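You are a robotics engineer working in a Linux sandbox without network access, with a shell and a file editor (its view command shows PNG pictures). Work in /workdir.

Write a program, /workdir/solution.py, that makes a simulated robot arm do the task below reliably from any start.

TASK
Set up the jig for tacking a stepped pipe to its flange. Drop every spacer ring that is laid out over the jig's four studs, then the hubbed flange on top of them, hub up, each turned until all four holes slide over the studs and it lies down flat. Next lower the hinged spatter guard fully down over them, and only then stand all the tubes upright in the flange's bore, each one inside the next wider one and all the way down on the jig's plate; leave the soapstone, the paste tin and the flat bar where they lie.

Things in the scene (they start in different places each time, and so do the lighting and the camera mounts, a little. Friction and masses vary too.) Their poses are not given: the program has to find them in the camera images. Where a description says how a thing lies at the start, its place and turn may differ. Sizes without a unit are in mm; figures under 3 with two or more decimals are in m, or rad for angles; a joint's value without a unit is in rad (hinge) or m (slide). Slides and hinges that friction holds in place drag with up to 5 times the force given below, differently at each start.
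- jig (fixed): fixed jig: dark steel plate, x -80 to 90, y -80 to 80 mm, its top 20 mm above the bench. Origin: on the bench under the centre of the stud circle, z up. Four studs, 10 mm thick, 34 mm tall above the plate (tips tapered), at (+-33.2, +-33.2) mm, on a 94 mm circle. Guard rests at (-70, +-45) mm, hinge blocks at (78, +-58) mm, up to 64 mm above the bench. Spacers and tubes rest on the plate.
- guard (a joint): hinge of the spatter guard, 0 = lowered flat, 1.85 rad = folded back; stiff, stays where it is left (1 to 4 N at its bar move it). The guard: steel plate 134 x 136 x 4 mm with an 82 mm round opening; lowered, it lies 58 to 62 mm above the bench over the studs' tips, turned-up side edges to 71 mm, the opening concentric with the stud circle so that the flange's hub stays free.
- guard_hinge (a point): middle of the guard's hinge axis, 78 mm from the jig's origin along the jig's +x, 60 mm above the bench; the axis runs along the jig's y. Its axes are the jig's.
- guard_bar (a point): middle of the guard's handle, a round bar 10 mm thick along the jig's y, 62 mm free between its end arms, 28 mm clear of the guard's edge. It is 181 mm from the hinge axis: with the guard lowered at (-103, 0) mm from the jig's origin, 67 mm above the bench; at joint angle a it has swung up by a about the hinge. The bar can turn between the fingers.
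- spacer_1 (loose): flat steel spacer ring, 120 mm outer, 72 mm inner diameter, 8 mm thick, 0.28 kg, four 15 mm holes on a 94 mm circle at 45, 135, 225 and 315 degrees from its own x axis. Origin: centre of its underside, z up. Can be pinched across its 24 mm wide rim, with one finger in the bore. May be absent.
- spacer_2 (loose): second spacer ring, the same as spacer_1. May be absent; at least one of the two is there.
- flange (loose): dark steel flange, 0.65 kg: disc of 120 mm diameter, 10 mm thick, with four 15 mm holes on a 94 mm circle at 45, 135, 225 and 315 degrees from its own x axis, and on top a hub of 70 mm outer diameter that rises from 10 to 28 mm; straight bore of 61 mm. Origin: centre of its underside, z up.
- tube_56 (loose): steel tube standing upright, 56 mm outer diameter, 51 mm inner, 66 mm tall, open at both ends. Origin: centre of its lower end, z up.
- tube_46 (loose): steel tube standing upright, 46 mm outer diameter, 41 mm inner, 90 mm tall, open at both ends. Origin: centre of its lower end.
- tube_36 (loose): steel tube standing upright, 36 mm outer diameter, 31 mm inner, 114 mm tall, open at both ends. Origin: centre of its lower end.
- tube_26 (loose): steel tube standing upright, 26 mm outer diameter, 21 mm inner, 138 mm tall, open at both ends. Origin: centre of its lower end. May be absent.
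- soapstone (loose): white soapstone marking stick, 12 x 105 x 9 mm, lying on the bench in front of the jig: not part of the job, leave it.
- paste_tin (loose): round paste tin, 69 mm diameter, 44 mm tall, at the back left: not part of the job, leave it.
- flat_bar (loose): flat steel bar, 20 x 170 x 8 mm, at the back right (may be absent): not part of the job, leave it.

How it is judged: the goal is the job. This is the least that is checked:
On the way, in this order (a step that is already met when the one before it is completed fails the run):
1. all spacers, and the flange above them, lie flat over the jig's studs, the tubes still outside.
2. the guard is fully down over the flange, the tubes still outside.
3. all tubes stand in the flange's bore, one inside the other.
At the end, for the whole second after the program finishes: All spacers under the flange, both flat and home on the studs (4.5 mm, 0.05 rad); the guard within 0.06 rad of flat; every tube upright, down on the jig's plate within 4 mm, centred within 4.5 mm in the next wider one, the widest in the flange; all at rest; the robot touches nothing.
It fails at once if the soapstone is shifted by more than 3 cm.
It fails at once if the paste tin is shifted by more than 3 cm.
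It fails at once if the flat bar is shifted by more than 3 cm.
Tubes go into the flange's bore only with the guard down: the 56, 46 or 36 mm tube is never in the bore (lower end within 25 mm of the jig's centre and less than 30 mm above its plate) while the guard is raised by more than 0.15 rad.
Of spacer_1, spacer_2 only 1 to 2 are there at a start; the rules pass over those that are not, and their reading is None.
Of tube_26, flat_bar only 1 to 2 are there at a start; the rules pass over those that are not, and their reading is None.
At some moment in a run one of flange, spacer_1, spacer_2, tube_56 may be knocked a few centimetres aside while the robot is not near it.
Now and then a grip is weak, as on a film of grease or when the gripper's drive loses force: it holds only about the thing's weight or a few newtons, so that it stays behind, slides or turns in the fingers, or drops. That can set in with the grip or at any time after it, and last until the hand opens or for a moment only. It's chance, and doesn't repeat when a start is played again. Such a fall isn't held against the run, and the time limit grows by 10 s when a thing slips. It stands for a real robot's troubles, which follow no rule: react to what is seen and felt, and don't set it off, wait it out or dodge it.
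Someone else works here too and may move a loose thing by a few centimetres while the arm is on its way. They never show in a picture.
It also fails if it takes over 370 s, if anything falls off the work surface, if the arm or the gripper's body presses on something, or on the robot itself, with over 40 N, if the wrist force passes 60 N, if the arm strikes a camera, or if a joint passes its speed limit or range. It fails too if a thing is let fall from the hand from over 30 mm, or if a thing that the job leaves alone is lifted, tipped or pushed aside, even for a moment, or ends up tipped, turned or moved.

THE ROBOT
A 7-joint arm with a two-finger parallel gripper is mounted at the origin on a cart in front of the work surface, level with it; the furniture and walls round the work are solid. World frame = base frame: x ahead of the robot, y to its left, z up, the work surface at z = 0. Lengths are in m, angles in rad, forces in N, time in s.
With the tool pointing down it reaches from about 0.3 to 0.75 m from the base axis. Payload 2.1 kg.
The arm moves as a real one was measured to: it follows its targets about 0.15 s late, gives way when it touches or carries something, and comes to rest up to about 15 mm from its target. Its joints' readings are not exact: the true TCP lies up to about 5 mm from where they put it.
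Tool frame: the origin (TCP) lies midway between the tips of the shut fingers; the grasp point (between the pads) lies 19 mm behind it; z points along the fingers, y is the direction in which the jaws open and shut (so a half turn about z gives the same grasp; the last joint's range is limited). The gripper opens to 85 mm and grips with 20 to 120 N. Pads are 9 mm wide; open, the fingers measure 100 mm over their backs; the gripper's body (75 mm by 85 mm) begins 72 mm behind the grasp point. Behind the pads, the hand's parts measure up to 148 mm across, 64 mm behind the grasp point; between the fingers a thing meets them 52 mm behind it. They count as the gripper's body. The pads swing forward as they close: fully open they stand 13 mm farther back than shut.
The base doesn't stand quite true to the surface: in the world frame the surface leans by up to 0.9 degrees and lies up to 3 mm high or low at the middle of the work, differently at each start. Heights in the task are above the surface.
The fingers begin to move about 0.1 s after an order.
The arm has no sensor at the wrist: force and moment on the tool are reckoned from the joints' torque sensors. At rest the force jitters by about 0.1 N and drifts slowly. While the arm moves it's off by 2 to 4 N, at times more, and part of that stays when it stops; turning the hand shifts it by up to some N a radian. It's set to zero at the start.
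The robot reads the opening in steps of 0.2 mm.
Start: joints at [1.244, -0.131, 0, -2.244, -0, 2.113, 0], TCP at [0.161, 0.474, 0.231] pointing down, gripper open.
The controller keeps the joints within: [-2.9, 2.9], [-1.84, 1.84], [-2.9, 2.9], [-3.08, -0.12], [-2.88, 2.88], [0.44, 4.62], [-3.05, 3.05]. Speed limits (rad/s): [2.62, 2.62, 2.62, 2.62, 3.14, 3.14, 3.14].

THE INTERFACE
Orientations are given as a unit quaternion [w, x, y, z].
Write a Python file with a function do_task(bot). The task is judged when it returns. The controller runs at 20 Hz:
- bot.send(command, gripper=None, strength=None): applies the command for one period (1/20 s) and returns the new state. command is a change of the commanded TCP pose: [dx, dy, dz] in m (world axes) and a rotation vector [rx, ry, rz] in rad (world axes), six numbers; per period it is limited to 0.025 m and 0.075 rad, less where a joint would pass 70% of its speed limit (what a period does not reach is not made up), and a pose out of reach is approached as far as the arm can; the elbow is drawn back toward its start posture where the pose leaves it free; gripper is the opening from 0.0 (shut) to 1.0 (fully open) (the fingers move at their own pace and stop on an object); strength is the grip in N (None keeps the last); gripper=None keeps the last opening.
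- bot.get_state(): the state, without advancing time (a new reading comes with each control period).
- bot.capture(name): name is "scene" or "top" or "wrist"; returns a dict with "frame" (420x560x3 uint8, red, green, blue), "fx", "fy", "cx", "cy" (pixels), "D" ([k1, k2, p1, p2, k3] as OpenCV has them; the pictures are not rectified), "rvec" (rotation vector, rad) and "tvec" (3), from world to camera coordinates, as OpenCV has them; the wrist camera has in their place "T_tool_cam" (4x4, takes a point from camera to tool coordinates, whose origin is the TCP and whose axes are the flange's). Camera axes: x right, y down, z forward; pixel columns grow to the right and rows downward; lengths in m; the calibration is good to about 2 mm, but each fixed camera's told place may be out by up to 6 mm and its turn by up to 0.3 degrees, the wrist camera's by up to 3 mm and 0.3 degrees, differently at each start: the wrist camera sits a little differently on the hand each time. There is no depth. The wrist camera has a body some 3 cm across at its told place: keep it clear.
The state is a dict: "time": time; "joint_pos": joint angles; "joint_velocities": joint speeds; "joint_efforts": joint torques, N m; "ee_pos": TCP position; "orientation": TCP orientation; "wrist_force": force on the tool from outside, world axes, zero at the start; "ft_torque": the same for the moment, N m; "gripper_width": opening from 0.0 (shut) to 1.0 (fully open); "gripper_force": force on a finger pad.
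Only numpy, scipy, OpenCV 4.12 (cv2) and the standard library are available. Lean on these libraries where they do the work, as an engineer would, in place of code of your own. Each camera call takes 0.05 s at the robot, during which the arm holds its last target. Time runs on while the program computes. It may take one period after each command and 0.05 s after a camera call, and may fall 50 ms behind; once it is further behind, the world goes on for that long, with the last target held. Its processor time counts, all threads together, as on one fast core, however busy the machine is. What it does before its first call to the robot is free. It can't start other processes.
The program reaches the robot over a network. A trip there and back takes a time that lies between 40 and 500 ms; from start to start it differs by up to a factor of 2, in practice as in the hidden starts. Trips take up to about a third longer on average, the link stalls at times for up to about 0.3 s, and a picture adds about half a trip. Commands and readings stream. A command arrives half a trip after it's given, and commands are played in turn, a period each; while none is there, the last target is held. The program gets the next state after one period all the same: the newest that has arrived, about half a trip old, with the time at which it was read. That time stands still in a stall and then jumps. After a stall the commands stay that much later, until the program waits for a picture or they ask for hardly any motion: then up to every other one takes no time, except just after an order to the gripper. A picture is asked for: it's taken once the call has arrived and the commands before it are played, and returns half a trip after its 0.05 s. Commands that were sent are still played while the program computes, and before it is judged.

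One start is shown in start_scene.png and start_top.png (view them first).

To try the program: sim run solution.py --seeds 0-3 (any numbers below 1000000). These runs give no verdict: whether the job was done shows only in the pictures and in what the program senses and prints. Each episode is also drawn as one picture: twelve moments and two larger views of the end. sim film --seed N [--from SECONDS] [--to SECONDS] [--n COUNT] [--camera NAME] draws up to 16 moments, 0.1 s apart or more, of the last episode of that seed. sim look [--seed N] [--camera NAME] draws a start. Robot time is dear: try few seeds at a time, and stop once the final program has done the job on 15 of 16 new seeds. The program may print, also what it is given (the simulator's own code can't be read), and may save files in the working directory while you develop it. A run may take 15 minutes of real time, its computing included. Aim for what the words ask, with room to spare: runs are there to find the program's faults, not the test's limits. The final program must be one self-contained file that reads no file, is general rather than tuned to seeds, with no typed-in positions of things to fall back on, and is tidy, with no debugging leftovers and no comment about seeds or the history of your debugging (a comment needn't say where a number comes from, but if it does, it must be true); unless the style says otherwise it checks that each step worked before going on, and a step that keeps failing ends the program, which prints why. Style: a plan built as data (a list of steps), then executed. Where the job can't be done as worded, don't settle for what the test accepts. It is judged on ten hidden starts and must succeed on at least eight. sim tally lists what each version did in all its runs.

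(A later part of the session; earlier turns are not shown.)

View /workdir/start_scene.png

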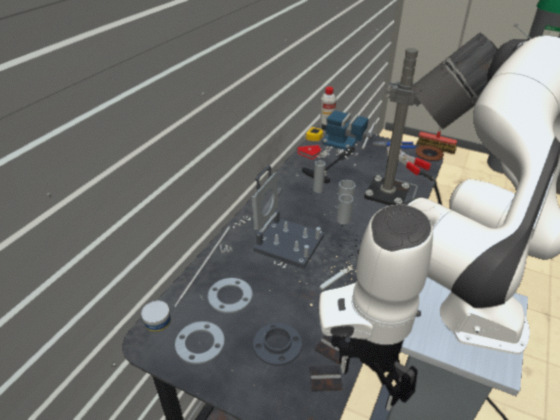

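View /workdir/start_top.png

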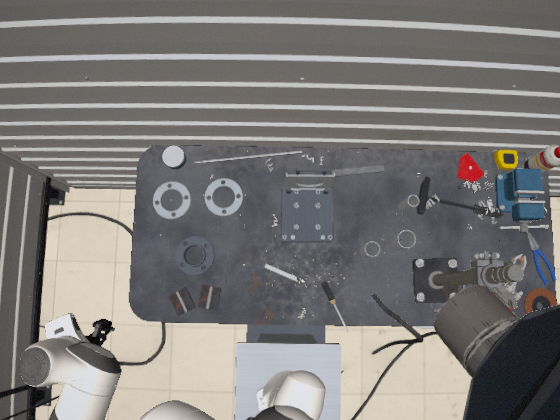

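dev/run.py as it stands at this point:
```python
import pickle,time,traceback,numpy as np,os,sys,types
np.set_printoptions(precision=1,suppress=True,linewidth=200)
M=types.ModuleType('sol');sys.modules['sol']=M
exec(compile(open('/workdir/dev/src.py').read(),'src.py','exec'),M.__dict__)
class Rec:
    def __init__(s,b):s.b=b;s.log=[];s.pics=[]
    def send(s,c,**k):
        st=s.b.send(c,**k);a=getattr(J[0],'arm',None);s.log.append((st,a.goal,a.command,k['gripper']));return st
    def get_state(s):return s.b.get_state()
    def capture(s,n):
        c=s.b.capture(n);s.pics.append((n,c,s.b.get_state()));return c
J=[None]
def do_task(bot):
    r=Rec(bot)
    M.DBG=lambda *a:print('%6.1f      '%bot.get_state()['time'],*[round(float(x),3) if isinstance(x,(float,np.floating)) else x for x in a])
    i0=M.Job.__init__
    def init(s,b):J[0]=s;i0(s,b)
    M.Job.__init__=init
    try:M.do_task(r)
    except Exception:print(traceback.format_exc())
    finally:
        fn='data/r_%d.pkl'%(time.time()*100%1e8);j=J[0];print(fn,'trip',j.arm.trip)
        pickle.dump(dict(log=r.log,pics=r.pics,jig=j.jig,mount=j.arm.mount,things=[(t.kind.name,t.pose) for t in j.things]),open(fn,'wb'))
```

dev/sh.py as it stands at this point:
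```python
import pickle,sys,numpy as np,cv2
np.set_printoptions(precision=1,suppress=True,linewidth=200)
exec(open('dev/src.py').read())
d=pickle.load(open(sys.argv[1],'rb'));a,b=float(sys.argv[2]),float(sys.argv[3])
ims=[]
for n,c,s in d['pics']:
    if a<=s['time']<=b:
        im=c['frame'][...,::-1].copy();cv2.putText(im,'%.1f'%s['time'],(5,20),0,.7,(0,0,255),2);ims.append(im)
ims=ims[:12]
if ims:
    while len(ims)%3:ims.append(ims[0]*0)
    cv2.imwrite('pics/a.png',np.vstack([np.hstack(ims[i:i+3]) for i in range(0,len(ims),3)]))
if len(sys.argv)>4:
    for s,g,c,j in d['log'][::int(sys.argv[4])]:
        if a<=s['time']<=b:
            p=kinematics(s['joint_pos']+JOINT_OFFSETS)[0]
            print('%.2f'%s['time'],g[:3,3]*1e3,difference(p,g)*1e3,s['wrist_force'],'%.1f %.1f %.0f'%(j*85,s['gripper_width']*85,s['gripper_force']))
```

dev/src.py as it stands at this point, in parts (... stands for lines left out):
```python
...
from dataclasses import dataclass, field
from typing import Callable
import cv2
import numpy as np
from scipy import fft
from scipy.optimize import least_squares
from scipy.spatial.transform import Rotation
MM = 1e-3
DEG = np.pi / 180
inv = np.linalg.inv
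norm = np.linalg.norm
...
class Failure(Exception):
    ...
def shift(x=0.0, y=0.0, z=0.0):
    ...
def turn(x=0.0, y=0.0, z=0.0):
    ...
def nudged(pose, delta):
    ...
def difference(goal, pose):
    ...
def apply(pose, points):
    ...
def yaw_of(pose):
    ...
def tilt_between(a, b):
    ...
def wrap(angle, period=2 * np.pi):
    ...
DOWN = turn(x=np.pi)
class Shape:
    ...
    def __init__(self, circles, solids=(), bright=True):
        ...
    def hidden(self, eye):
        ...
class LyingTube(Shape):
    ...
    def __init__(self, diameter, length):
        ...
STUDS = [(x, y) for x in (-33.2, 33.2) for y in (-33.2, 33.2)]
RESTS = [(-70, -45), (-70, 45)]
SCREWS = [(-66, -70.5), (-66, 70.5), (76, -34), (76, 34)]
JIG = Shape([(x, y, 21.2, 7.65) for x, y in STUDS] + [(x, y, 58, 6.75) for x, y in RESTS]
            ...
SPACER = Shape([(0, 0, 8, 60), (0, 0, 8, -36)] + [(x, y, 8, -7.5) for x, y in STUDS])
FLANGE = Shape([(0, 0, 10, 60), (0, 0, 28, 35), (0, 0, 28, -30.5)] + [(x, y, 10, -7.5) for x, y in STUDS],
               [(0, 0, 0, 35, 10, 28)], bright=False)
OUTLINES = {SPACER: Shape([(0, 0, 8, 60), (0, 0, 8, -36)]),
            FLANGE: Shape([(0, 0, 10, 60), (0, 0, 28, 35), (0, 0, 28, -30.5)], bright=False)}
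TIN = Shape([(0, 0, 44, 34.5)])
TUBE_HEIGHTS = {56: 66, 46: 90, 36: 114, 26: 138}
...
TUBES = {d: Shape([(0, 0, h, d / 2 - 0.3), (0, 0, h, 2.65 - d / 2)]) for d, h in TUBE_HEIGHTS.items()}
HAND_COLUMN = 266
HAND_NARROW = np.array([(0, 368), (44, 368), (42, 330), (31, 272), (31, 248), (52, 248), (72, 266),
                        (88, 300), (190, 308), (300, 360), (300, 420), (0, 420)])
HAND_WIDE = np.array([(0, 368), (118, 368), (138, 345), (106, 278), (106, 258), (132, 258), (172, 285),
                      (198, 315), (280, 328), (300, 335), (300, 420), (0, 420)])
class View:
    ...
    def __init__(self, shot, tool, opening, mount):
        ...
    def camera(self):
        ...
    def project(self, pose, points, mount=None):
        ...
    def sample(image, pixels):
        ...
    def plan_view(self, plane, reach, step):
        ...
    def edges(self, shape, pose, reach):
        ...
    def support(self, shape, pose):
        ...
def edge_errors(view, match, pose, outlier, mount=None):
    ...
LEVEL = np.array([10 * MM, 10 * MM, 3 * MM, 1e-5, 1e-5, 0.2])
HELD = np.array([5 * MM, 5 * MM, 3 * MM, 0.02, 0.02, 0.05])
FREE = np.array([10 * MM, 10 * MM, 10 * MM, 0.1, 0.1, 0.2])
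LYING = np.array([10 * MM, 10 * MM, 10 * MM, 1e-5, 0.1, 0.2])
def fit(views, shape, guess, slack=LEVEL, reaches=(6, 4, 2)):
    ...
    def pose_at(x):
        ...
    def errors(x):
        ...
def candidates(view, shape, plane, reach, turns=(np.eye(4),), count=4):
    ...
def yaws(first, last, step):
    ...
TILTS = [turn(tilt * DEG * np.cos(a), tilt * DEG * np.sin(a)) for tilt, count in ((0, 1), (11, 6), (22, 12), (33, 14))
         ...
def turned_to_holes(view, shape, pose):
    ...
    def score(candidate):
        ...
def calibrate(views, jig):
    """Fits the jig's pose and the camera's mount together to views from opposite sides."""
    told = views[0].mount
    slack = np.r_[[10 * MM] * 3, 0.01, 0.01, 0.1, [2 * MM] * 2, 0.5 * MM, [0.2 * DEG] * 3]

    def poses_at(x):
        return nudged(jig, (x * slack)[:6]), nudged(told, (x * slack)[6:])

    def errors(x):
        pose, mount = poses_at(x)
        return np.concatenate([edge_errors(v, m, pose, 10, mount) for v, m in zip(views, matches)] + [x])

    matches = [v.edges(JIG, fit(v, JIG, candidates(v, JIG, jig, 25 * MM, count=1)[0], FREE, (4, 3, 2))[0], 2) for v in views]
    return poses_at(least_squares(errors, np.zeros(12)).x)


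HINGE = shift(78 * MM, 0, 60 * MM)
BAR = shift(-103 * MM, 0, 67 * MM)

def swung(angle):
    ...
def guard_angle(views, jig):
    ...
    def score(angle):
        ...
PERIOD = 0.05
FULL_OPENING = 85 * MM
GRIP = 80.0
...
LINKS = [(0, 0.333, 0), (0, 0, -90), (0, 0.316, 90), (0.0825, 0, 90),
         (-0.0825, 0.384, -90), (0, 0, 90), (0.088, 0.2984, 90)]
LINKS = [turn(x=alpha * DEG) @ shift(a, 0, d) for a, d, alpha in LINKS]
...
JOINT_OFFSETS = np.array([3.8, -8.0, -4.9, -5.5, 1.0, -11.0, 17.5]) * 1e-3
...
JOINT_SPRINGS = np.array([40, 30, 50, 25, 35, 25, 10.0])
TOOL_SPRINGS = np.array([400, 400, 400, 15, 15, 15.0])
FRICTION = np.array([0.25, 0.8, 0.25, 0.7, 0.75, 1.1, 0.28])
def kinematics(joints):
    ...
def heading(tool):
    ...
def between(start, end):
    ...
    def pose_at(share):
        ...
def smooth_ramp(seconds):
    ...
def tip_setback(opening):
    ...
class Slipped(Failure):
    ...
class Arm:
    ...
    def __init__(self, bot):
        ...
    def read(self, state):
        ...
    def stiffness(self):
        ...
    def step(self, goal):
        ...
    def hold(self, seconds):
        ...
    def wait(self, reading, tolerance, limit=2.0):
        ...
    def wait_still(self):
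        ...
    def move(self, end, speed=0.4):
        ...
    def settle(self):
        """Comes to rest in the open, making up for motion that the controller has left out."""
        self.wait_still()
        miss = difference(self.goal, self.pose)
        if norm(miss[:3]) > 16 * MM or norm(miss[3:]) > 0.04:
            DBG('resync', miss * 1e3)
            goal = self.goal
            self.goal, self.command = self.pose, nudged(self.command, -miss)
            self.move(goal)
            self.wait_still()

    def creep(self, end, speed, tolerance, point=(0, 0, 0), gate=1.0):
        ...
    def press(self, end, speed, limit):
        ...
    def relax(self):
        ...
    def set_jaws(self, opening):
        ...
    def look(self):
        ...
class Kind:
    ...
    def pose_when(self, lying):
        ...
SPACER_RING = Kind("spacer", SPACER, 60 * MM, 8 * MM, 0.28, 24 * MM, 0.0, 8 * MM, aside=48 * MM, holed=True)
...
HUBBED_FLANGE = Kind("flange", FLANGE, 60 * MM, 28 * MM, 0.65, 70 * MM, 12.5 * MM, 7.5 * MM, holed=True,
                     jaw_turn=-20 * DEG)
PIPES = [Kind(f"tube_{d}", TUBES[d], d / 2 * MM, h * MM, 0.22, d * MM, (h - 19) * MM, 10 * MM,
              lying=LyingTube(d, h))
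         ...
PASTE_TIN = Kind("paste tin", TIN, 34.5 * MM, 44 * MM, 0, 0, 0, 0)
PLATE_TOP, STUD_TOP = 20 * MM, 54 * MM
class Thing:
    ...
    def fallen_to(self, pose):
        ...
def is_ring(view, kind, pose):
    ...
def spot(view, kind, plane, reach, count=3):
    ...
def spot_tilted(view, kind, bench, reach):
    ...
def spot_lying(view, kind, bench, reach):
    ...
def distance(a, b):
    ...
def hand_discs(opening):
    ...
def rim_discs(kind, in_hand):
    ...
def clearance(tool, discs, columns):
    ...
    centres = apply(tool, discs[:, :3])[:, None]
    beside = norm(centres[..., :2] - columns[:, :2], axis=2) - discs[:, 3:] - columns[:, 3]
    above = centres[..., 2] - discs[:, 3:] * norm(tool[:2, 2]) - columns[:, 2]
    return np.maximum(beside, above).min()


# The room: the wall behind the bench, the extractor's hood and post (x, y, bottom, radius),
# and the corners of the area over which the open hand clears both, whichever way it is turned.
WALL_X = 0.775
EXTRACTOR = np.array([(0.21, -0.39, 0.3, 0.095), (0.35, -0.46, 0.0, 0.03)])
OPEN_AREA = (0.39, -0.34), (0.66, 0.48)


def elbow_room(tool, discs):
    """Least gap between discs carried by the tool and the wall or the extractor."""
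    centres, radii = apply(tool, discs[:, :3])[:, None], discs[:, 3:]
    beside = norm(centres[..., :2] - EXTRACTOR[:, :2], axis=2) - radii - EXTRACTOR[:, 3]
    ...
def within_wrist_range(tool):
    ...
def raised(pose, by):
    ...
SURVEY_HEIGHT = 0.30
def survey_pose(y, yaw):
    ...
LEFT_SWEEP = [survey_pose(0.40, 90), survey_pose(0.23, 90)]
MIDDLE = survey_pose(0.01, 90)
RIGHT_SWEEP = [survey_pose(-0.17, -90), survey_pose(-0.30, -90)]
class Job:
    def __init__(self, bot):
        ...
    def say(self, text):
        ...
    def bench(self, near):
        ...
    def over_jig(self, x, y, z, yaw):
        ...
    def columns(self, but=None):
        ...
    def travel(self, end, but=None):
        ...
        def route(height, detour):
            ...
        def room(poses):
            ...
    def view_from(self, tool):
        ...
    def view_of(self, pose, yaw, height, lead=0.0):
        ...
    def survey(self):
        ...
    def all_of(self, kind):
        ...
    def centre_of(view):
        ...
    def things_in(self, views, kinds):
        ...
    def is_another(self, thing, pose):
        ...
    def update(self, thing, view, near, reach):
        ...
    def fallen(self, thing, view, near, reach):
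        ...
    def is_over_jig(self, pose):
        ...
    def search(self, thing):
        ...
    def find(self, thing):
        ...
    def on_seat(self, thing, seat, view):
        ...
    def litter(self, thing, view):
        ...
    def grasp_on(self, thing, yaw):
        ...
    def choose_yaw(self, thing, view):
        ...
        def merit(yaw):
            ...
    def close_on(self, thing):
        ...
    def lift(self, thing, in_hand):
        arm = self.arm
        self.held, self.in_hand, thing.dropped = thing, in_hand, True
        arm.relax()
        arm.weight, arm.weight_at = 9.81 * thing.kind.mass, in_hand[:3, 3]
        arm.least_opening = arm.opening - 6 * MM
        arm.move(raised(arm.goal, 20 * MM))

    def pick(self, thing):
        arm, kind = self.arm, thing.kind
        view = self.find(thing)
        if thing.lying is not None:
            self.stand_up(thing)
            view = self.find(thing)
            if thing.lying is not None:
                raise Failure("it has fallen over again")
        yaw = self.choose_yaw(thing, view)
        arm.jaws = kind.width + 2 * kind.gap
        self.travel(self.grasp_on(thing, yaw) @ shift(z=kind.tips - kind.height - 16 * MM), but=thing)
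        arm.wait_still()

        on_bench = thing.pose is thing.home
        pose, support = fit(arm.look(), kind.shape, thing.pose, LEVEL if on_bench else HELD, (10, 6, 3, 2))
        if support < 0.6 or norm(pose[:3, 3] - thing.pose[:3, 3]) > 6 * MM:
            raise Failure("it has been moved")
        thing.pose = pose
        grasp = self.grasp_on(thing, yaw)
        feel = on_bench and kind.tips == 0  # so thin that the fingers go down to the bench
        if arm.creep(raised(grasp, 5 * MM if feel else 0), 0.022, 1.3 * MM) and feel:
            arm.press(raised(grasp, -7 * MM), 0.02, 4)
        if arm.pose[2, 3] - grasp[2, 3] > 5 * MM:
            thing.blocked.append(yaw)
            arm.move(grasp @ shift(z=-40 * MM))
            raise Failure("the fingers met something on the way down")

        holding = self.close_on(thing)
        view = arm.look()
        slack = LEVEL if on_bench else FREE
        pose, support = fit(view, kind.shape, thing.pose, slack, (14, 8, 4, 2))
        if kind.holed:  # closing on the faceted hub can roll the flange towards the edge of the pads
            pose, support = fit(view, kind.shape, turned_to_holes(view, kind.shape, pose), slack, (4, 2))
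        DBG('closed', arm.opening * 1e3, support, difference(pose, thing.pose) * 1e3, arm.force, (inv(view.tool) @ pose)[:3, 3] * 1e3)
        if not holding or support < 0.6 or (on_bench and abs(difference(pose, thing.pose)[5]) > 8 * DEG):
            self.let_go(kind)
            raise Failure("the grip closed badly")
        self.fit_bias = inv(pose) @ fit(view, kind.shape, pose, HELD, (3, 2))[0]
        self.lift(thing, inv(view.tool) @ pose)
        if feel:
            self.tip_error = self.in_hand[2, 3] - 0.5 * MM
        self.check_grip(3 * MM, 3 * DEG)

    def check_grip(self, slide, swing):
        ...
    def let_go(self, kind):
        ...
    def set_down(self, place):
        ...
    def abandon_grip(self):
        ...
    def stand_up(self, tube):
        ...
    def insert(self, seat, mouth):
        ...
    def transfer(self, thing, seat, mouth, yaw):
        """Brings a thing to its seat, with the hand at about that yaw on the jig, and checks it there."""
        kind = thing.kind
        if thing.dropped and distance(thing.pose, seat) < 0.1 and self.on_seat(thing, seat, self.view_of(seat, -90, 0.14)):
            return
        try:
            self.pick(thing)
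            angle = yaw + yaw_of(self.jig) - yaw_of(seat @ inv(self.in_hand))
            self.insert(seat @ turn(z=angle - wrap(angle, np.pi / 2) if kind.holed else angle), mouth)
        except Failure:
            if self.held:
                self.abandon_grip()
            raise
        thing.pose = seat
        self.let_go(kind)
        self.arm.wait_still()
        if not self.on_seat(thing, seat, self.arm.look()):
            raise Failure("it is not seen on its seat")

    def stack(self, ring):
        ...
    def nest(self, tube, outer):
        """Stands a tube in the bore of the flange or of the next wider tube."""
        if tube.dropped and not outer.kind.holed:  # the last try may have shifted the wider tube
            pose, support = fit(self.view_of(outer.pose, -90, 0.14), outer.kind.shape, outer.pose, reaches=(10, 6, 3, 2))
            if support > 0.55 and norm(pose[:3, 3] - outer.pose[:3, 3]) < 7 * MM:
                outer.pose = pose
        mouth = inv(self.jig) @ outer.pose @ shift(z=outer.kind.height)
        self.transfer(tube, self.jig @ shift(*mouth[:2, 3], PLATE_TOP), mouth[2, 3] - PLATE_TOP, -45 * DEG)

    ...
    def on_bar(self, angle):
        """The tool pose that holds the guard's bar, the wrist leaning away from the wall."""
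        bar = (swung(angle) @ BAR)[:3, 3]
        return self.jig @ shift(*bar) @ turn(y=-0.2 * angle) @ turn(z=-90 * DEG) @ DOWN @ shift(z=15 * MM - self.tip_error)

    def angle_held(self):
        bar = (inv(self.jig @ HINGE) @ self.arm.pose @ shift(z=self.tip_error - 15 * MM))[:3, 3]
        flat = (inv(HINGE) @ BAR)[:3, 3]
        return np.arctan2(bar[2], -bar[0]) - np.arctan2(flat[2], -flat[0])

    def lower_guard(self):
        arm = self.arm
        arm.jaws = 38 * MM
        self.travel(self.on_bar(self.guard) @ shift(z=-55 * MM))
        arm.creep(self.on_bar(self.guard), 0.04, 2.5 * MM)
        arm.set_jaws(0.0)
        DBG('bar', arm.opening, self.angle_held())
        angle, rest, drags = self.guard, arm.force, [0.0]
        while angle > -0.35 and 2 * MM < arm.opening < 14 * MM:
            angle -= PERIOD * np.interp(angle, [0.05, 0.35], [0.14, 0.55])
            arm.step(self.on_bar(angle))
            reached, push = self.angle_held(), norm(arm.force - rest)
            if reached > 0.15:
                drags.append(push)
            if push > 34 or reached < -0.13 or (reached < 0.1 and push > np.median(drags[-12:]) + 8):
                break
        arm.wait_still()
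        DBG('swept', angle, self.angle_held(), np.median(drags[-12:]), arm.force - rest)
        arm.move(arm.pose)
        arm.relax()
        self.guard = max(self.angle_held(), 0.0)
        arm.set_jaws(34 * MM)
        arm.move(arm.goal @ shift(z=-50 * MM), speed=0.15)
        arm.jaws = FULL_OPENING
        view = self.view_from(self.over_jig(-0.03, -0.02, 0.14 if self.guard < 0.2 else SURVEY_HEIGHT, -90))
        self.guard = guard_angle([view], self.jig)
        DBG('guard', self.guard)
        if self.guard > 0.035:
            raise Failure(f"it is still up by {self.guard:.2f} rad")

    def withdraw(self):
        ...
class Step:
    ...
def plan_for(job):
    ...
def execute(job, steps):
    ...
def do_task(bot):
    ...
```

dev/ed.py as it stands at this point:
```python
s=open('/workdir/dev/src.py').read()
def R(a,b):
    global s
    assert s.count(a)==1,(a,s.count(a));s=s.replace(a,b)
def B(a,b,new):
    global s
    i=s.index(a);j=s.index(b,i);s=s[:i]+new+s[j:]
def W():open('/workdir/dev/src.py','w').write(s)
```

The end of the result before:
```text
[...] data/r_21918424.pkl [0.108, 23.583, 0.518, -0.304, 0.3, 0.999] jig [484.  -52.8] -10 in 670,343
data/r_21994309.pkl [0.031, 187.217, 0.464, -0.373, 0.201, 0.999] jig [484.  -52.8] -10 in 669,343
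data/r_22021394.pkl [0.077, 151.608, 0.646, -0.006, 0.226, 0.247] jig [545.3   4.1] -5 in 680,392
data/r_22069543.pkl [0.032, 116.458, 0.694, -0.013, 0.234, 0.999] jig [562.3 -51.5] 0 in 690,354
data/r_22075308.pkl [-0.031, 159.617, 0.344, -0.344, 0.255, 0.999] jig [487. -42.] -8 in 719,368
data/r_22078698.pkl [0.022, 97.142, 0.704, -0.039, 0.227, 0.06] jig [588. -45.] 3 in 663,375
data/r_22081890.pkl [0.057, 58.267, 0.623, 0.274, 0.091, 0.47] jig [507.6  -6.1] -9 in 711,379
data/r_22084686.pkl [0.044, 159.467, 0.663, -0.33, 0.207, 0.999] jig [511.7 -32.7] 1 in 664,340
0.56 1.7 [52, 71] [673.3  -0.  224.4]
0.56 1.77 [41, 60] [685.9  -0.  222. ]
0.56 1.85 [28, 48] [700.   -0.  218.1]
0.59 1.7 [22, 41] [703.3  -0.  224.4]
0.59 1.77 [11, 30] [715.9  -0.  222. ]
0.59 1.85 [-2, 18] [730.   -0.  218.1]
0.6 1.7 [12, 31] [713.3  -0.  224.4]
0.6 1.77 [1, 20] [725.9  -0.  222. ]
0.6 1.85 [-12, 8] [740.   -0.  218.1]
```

```bash
cd /workdir && cat > dev/e5.py <<'E'
exec(open('dev/ed.py').read())
R("(0.35, -0.46, 0.0, 0.03)","(0.345, -0.45, 0.0, 0.03)")
R("OPEN_AREA = (0.39, -0.34)","OPEN_AREA = (0.42, -0.33)")
R("and the corners of the area over which the open hand clears both, whichever way it is turned.","and the corners of the area over which the open hand may be held to take a picture.")
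R("turn(y=-0.2 * angle)","turn(y=-0.25 * angle)")
R("        if norm(miss[:3]) > 16 * MM or norm(miss[3:]) > 0.04:","        if (norm(miss[:3]) > 16 * MM or norm(miss[3:]) > 0.04) and norm(self.force) < 14:")
R('''    matches = [v.edges(JIG, fit(v, JIG, candidates(v, JIG, jig, 25 * MM, count=1)[0], FREE, (4, 3, 2))[0], 2) for v in views]
''','''    matches = []
    for view in views:
        guess, = candidates(view, JIG, jig, 25 * MM, count=1)
        matches.append(view.edges(JIG, fit(view, JIG, guess, FREE, (4, 3, 2))[0], 2))
''')
R('''        if thing.dropped and distance(thing.pose, seat) < 0.1 and self.on_seat(thing, seat, self.view_of(seat, -90, 0.14)):
            return
''','''        if thing.dropped and distance(thing.pose, seat) < 0.1:
            if self.on_seat(thing, seat, self.view_of(seat, -90, 0.14)):
                return
''')
R('''            pose, support = fit(self.view_of(outer.pose, -90, 0.14), outer.kind.shape, outer.pose, reaches=(10, 6, 3, 2))
''','''            view = self.view_of(outer.pose, -90, 0.14)
            pose, support = fit(view, outer.kind.shape, outer.pose, reaches=(10, 6, 3, 2))
''')
R('''        bar = (swung(angle) @ BAR)[:3, 3]
        return self.jig @ shift(*bar) @ turn(y=-0.25 * angle) @ turn(z=-90 * DEG) @ DOWN @ shift(z=15 * MM - self.tip_error)
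''','''        bar = self.jig @ shift(*(swung(angle) @ BAR)[:3, 3])
        return bar @ turn(y=-0.25 * angle) @ turn(z=-90 * DEG) @ DOWN @ shift(z=15 * MM - self.tip_error)
''')
R('''    def lower_guard(self):
''','''    def lower_guard(self):
        """Swings the guard down by its bar until it meets its rests, and checks it in a picture."""
''')
R('''    def pick(self, thing):
''','''    def pick(self, thing):
        """Finds a thing, grips and lifts it, and measures how it lies in the hand."""
''')
W()
E
python3 dev/e5.py; cat > dev/mk.py <<'E'
open('/workdir/solution.py','w').write(''.join(l for l in open('/workdir/dev/src.py') if not l.strip().startswith('DBG(')))
E
python3 dev/mk.py; awk 'length>120{print FILENAME": "FNR": "length}' solution.py; python3 -m pyflakes solution.py; python3 -c "import solution"; grep -n DBG solution.py; md5sum solution.py
(sim run solution.py --seeds 100-101 > o1.txt 2>&1 &  sim run solution.py --seeds 102-103 > o2.txt 2>&1; wait); cat o1.txt o2.txt
```

```text
solution.py: 1218: 121
d781aff077c21dee04b3e99636b242b7  solution.py
seed 100: ran (190.77 s, 2.75 s of it while the program computed)
  peaks (forces smoothed over 0.04 s; joint_speed as a share of its limit): {'wrist_N': 37.7, 'joint_speed': 0.43}; upsets: ['tube_56 knocked at 7.9 s']
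  printed:
      26.4 s  found spacer, spacer, flange, paste tin, tube_56, tube_46, tube_36; guard at 1.83 rad
      26.4 s  survey: done
      52.9 s  spacer onto the studs: done
      74.8 s  spacer onto the studs: done
      97.8 s  flange onto the studs: done
     115.4 s  guard down: done
     140.1 s  tube_56 into flange: done
     164.6 s  tube_46 into tube_56: done
     187.7 s  tube_36 into tube_46: done
     189.2 s  withdraw: done
seed 101: ran (179.74 s, 2.48 s of it while the program computed)
  peaks (forces smoothed over 0.04 s; joint_speed as a share of its limit): {'wrist_N': 29.0, 'joint_speed': 0.39}; upsets: ['flange knocked at 29.5 s']
  printed:
      23.7 s  found spacer, flange, paste tin, tube_56, tube_46, tube_36, tube_26; guard at 1.68 rad
      23.7 s  survey: done
      49.6 s  spacer onto the studs: done
      72.7 s  flange onto the studs: done
      88.5 s  guard down: done
     108.2 s  tube_56 into flange: done
     132.4 s  tube_46 into tube_56: done
     154.7 s  tube_36 into tube_46: done
     176.9 s  tube_26 into tube_36: done
     178.2 s  withdraw: done
seed 100 drawn, picture: /workdir/pics/film_28_100.png
seed 101 drawn, picture: /workdir/pics/film_28_101.png
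2 run
seed 102: ran (197.97 s, 2.97 s of it while the program computed)
  peaks (forces smoothed over 0.04 s; joint_speed as a share of its limit): {'wrist_N': 37.6, 'joint_speed': 0.43}; upsets: ['spacer_2 knocked at 10.5 s', 'spacer_1 was moved 26 mm at 29.4 s']
  printed:
      26.0 s  found spacer, spacer, flange, paste tin, tube_56, tube_46, tube_36; guard at 1.77 rad
      26.0 s  survey: done
      53.1 s  spacer onto the studs: done
      64.8 s  spacer onto the studs: it fell out of the fingers
      87.9 s  spacer onto the studs: done
     110.0 s  flange onto the studs: done
     126.6 s  guard down: done
     149.3 s  tube_56 into flange: done
     170.9 s  tube_46 into tube_56: done
     195.0 s  tube_36 into tube_46: done
     196.4 s  withdraw: done
seed 103: ran (210.95 s, 2.62 s of it while the program computed)
  peaks (forces smoothed over 0.04 s; joint_speed as a share of its limit): {'wrist_N': 37.26, 'joint_speed': 0.47}; upsets: ['spacer_2 knocked at 22.6 s', 'spacer_2 was moved 18 mm at 31.0 s']
  printed:
      27.1 s  found spacer, flange, paste tin, tube_56, tube_46, tube_36, tube_26; guard at 1.79 rad
      27.1 s  survey: done
      55.1 s  spacer onto the studs: done
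      78.7 s  flange onto the studs: done
      96.4 s  guard down: done
     118.3 s  tube_56 into flange: done
     130.3 s  tube_46 into tube_56: it fell out of the fingers
     156.9 s  tube_46 into tube_56: done
     181.2 s  tube_36 into tube_46: done
     207.9 s  tube_26 into tube_36: done
     209.3 s  withdraw: done
seed 102 drawn, picture: /workdir/pics/film_27_102.png
seed 103 drawn, picture: /workdir/pics/film_27_103.png
2 run
```

View /workdir/pics/film_28_100.png

View /workdir/pics/film_27_103.png

```bash
cd /workdir && sim run dev/run.py --seeds 102 > o1.txt 2>&1; grep -E "seed|peaks|bar|swept|guard|pkl" o1.txt; f=$(grep -o "data/r_[0-9]*.pkl" o1.txt); t=$(grep " bar " o1.txt | awk '{print $1}'); python3 dev/sh.py $f $(echo "$t-1"|bc) $(echo "$t+7"|bc) 3; python3 - <<E
import pickle,numpy as np
d=pickle.load(open('$f','rb'));F=[(np.linalg.norm(l[0]['wrist_force']),l[0]['time']) for l in d['log']];print(sorted(F)[-3:])
E
```

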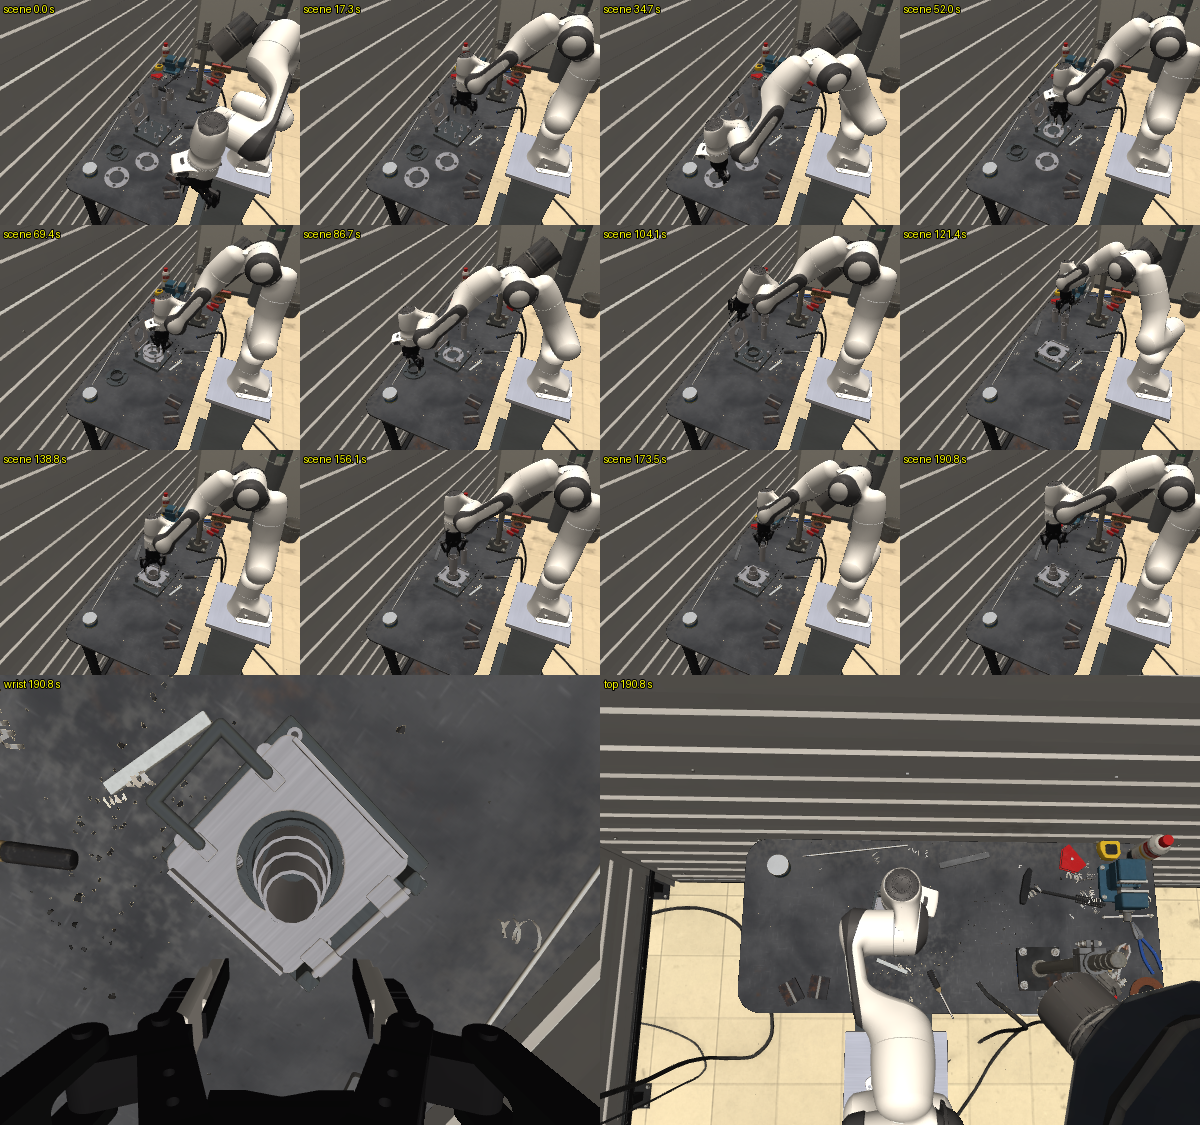

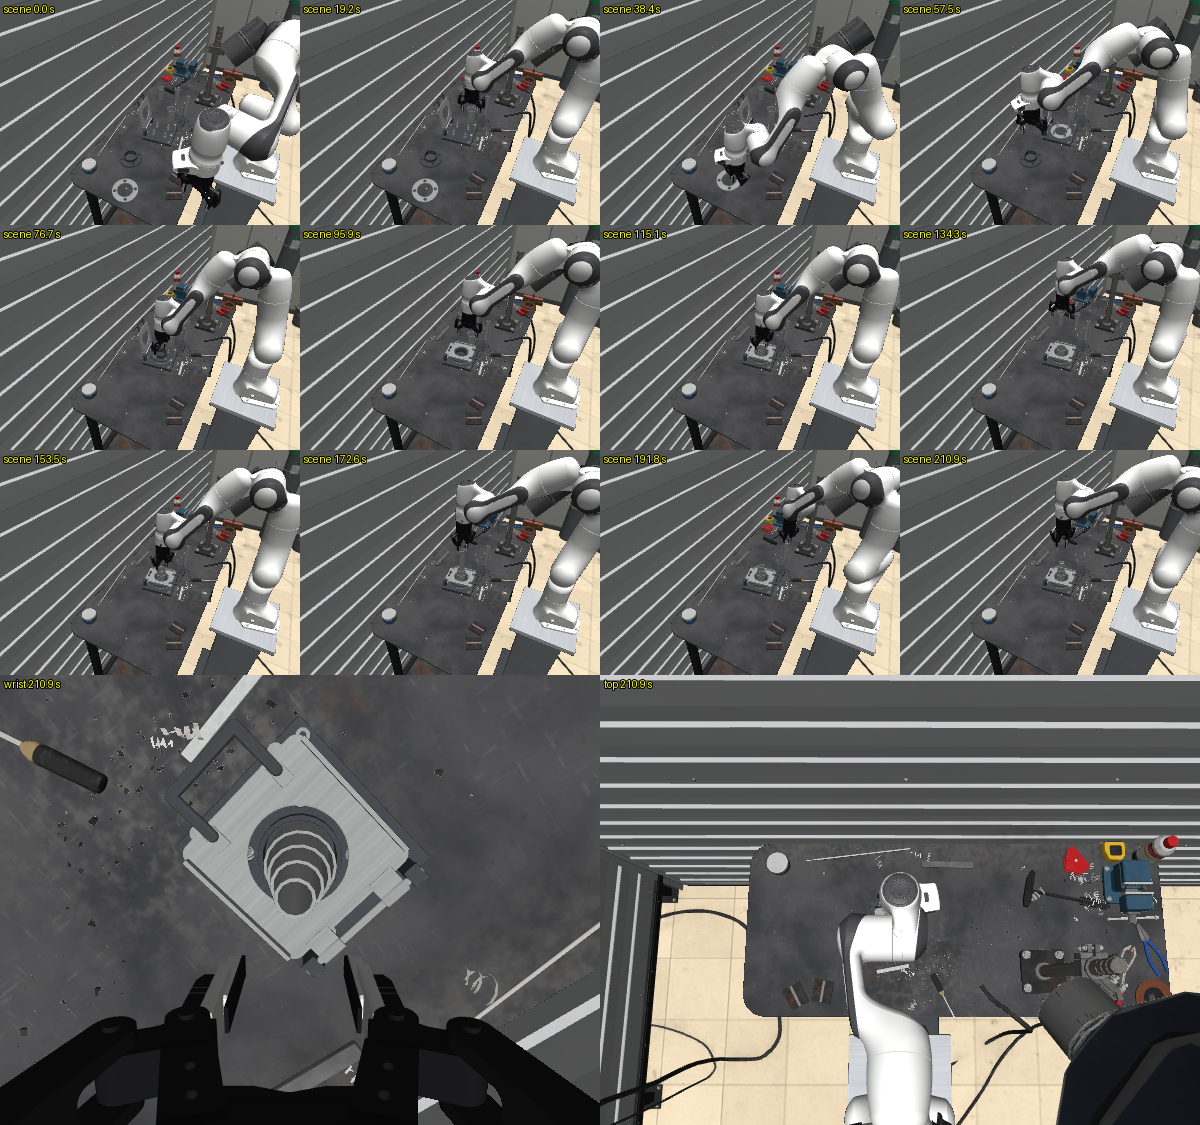

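```text
seed 102: ran (188.24 s, 2.78 s of it while the program computed)
  peaks (forces smoothed over 0.04 s; joint_speed as a share of its limit): {'wrist_N': 35.75, 'joint_speed': 0.44}; upsets: ['spacer_2 knocked at 10.5 s', 'spacer_1 was moved 26 mm at 29.5 s']
      26.0 s  found spacer, spacer, flange, paste tin, tube_56, tube_46, tube_36; guard at 1.77 rad
     107.4       bar 0.006 1.806
     112.8       swept -0.139 -0.026 12.37 [-15.2   4.1  33.9]
     117.4       guard 0.008
     117.4 s  guard down: done
    data/r_22174420.pkl trip 0.23333333333333328
seed 102 drawn, picture: /workdir/pics/film_29_102.png
[(np.float64(35.39470482136584), 112.8583), (np.float64(35.409111660667016), 113.0333), (np.float64(35.412852680772566), 112.9167)]
bash: bc: command not found
bash: bc: command not found
Traceback (most recent call last):
  File "/workdir/dev/sh.py", line 4, in <module>
    d=pickle.load(open(sys.argv[1],'rb'));a,b=float(sys.argv[2]),float(sys.argv[3])
                                                                       ~~~~~~~~^^^
IndexError: list index out of range
```

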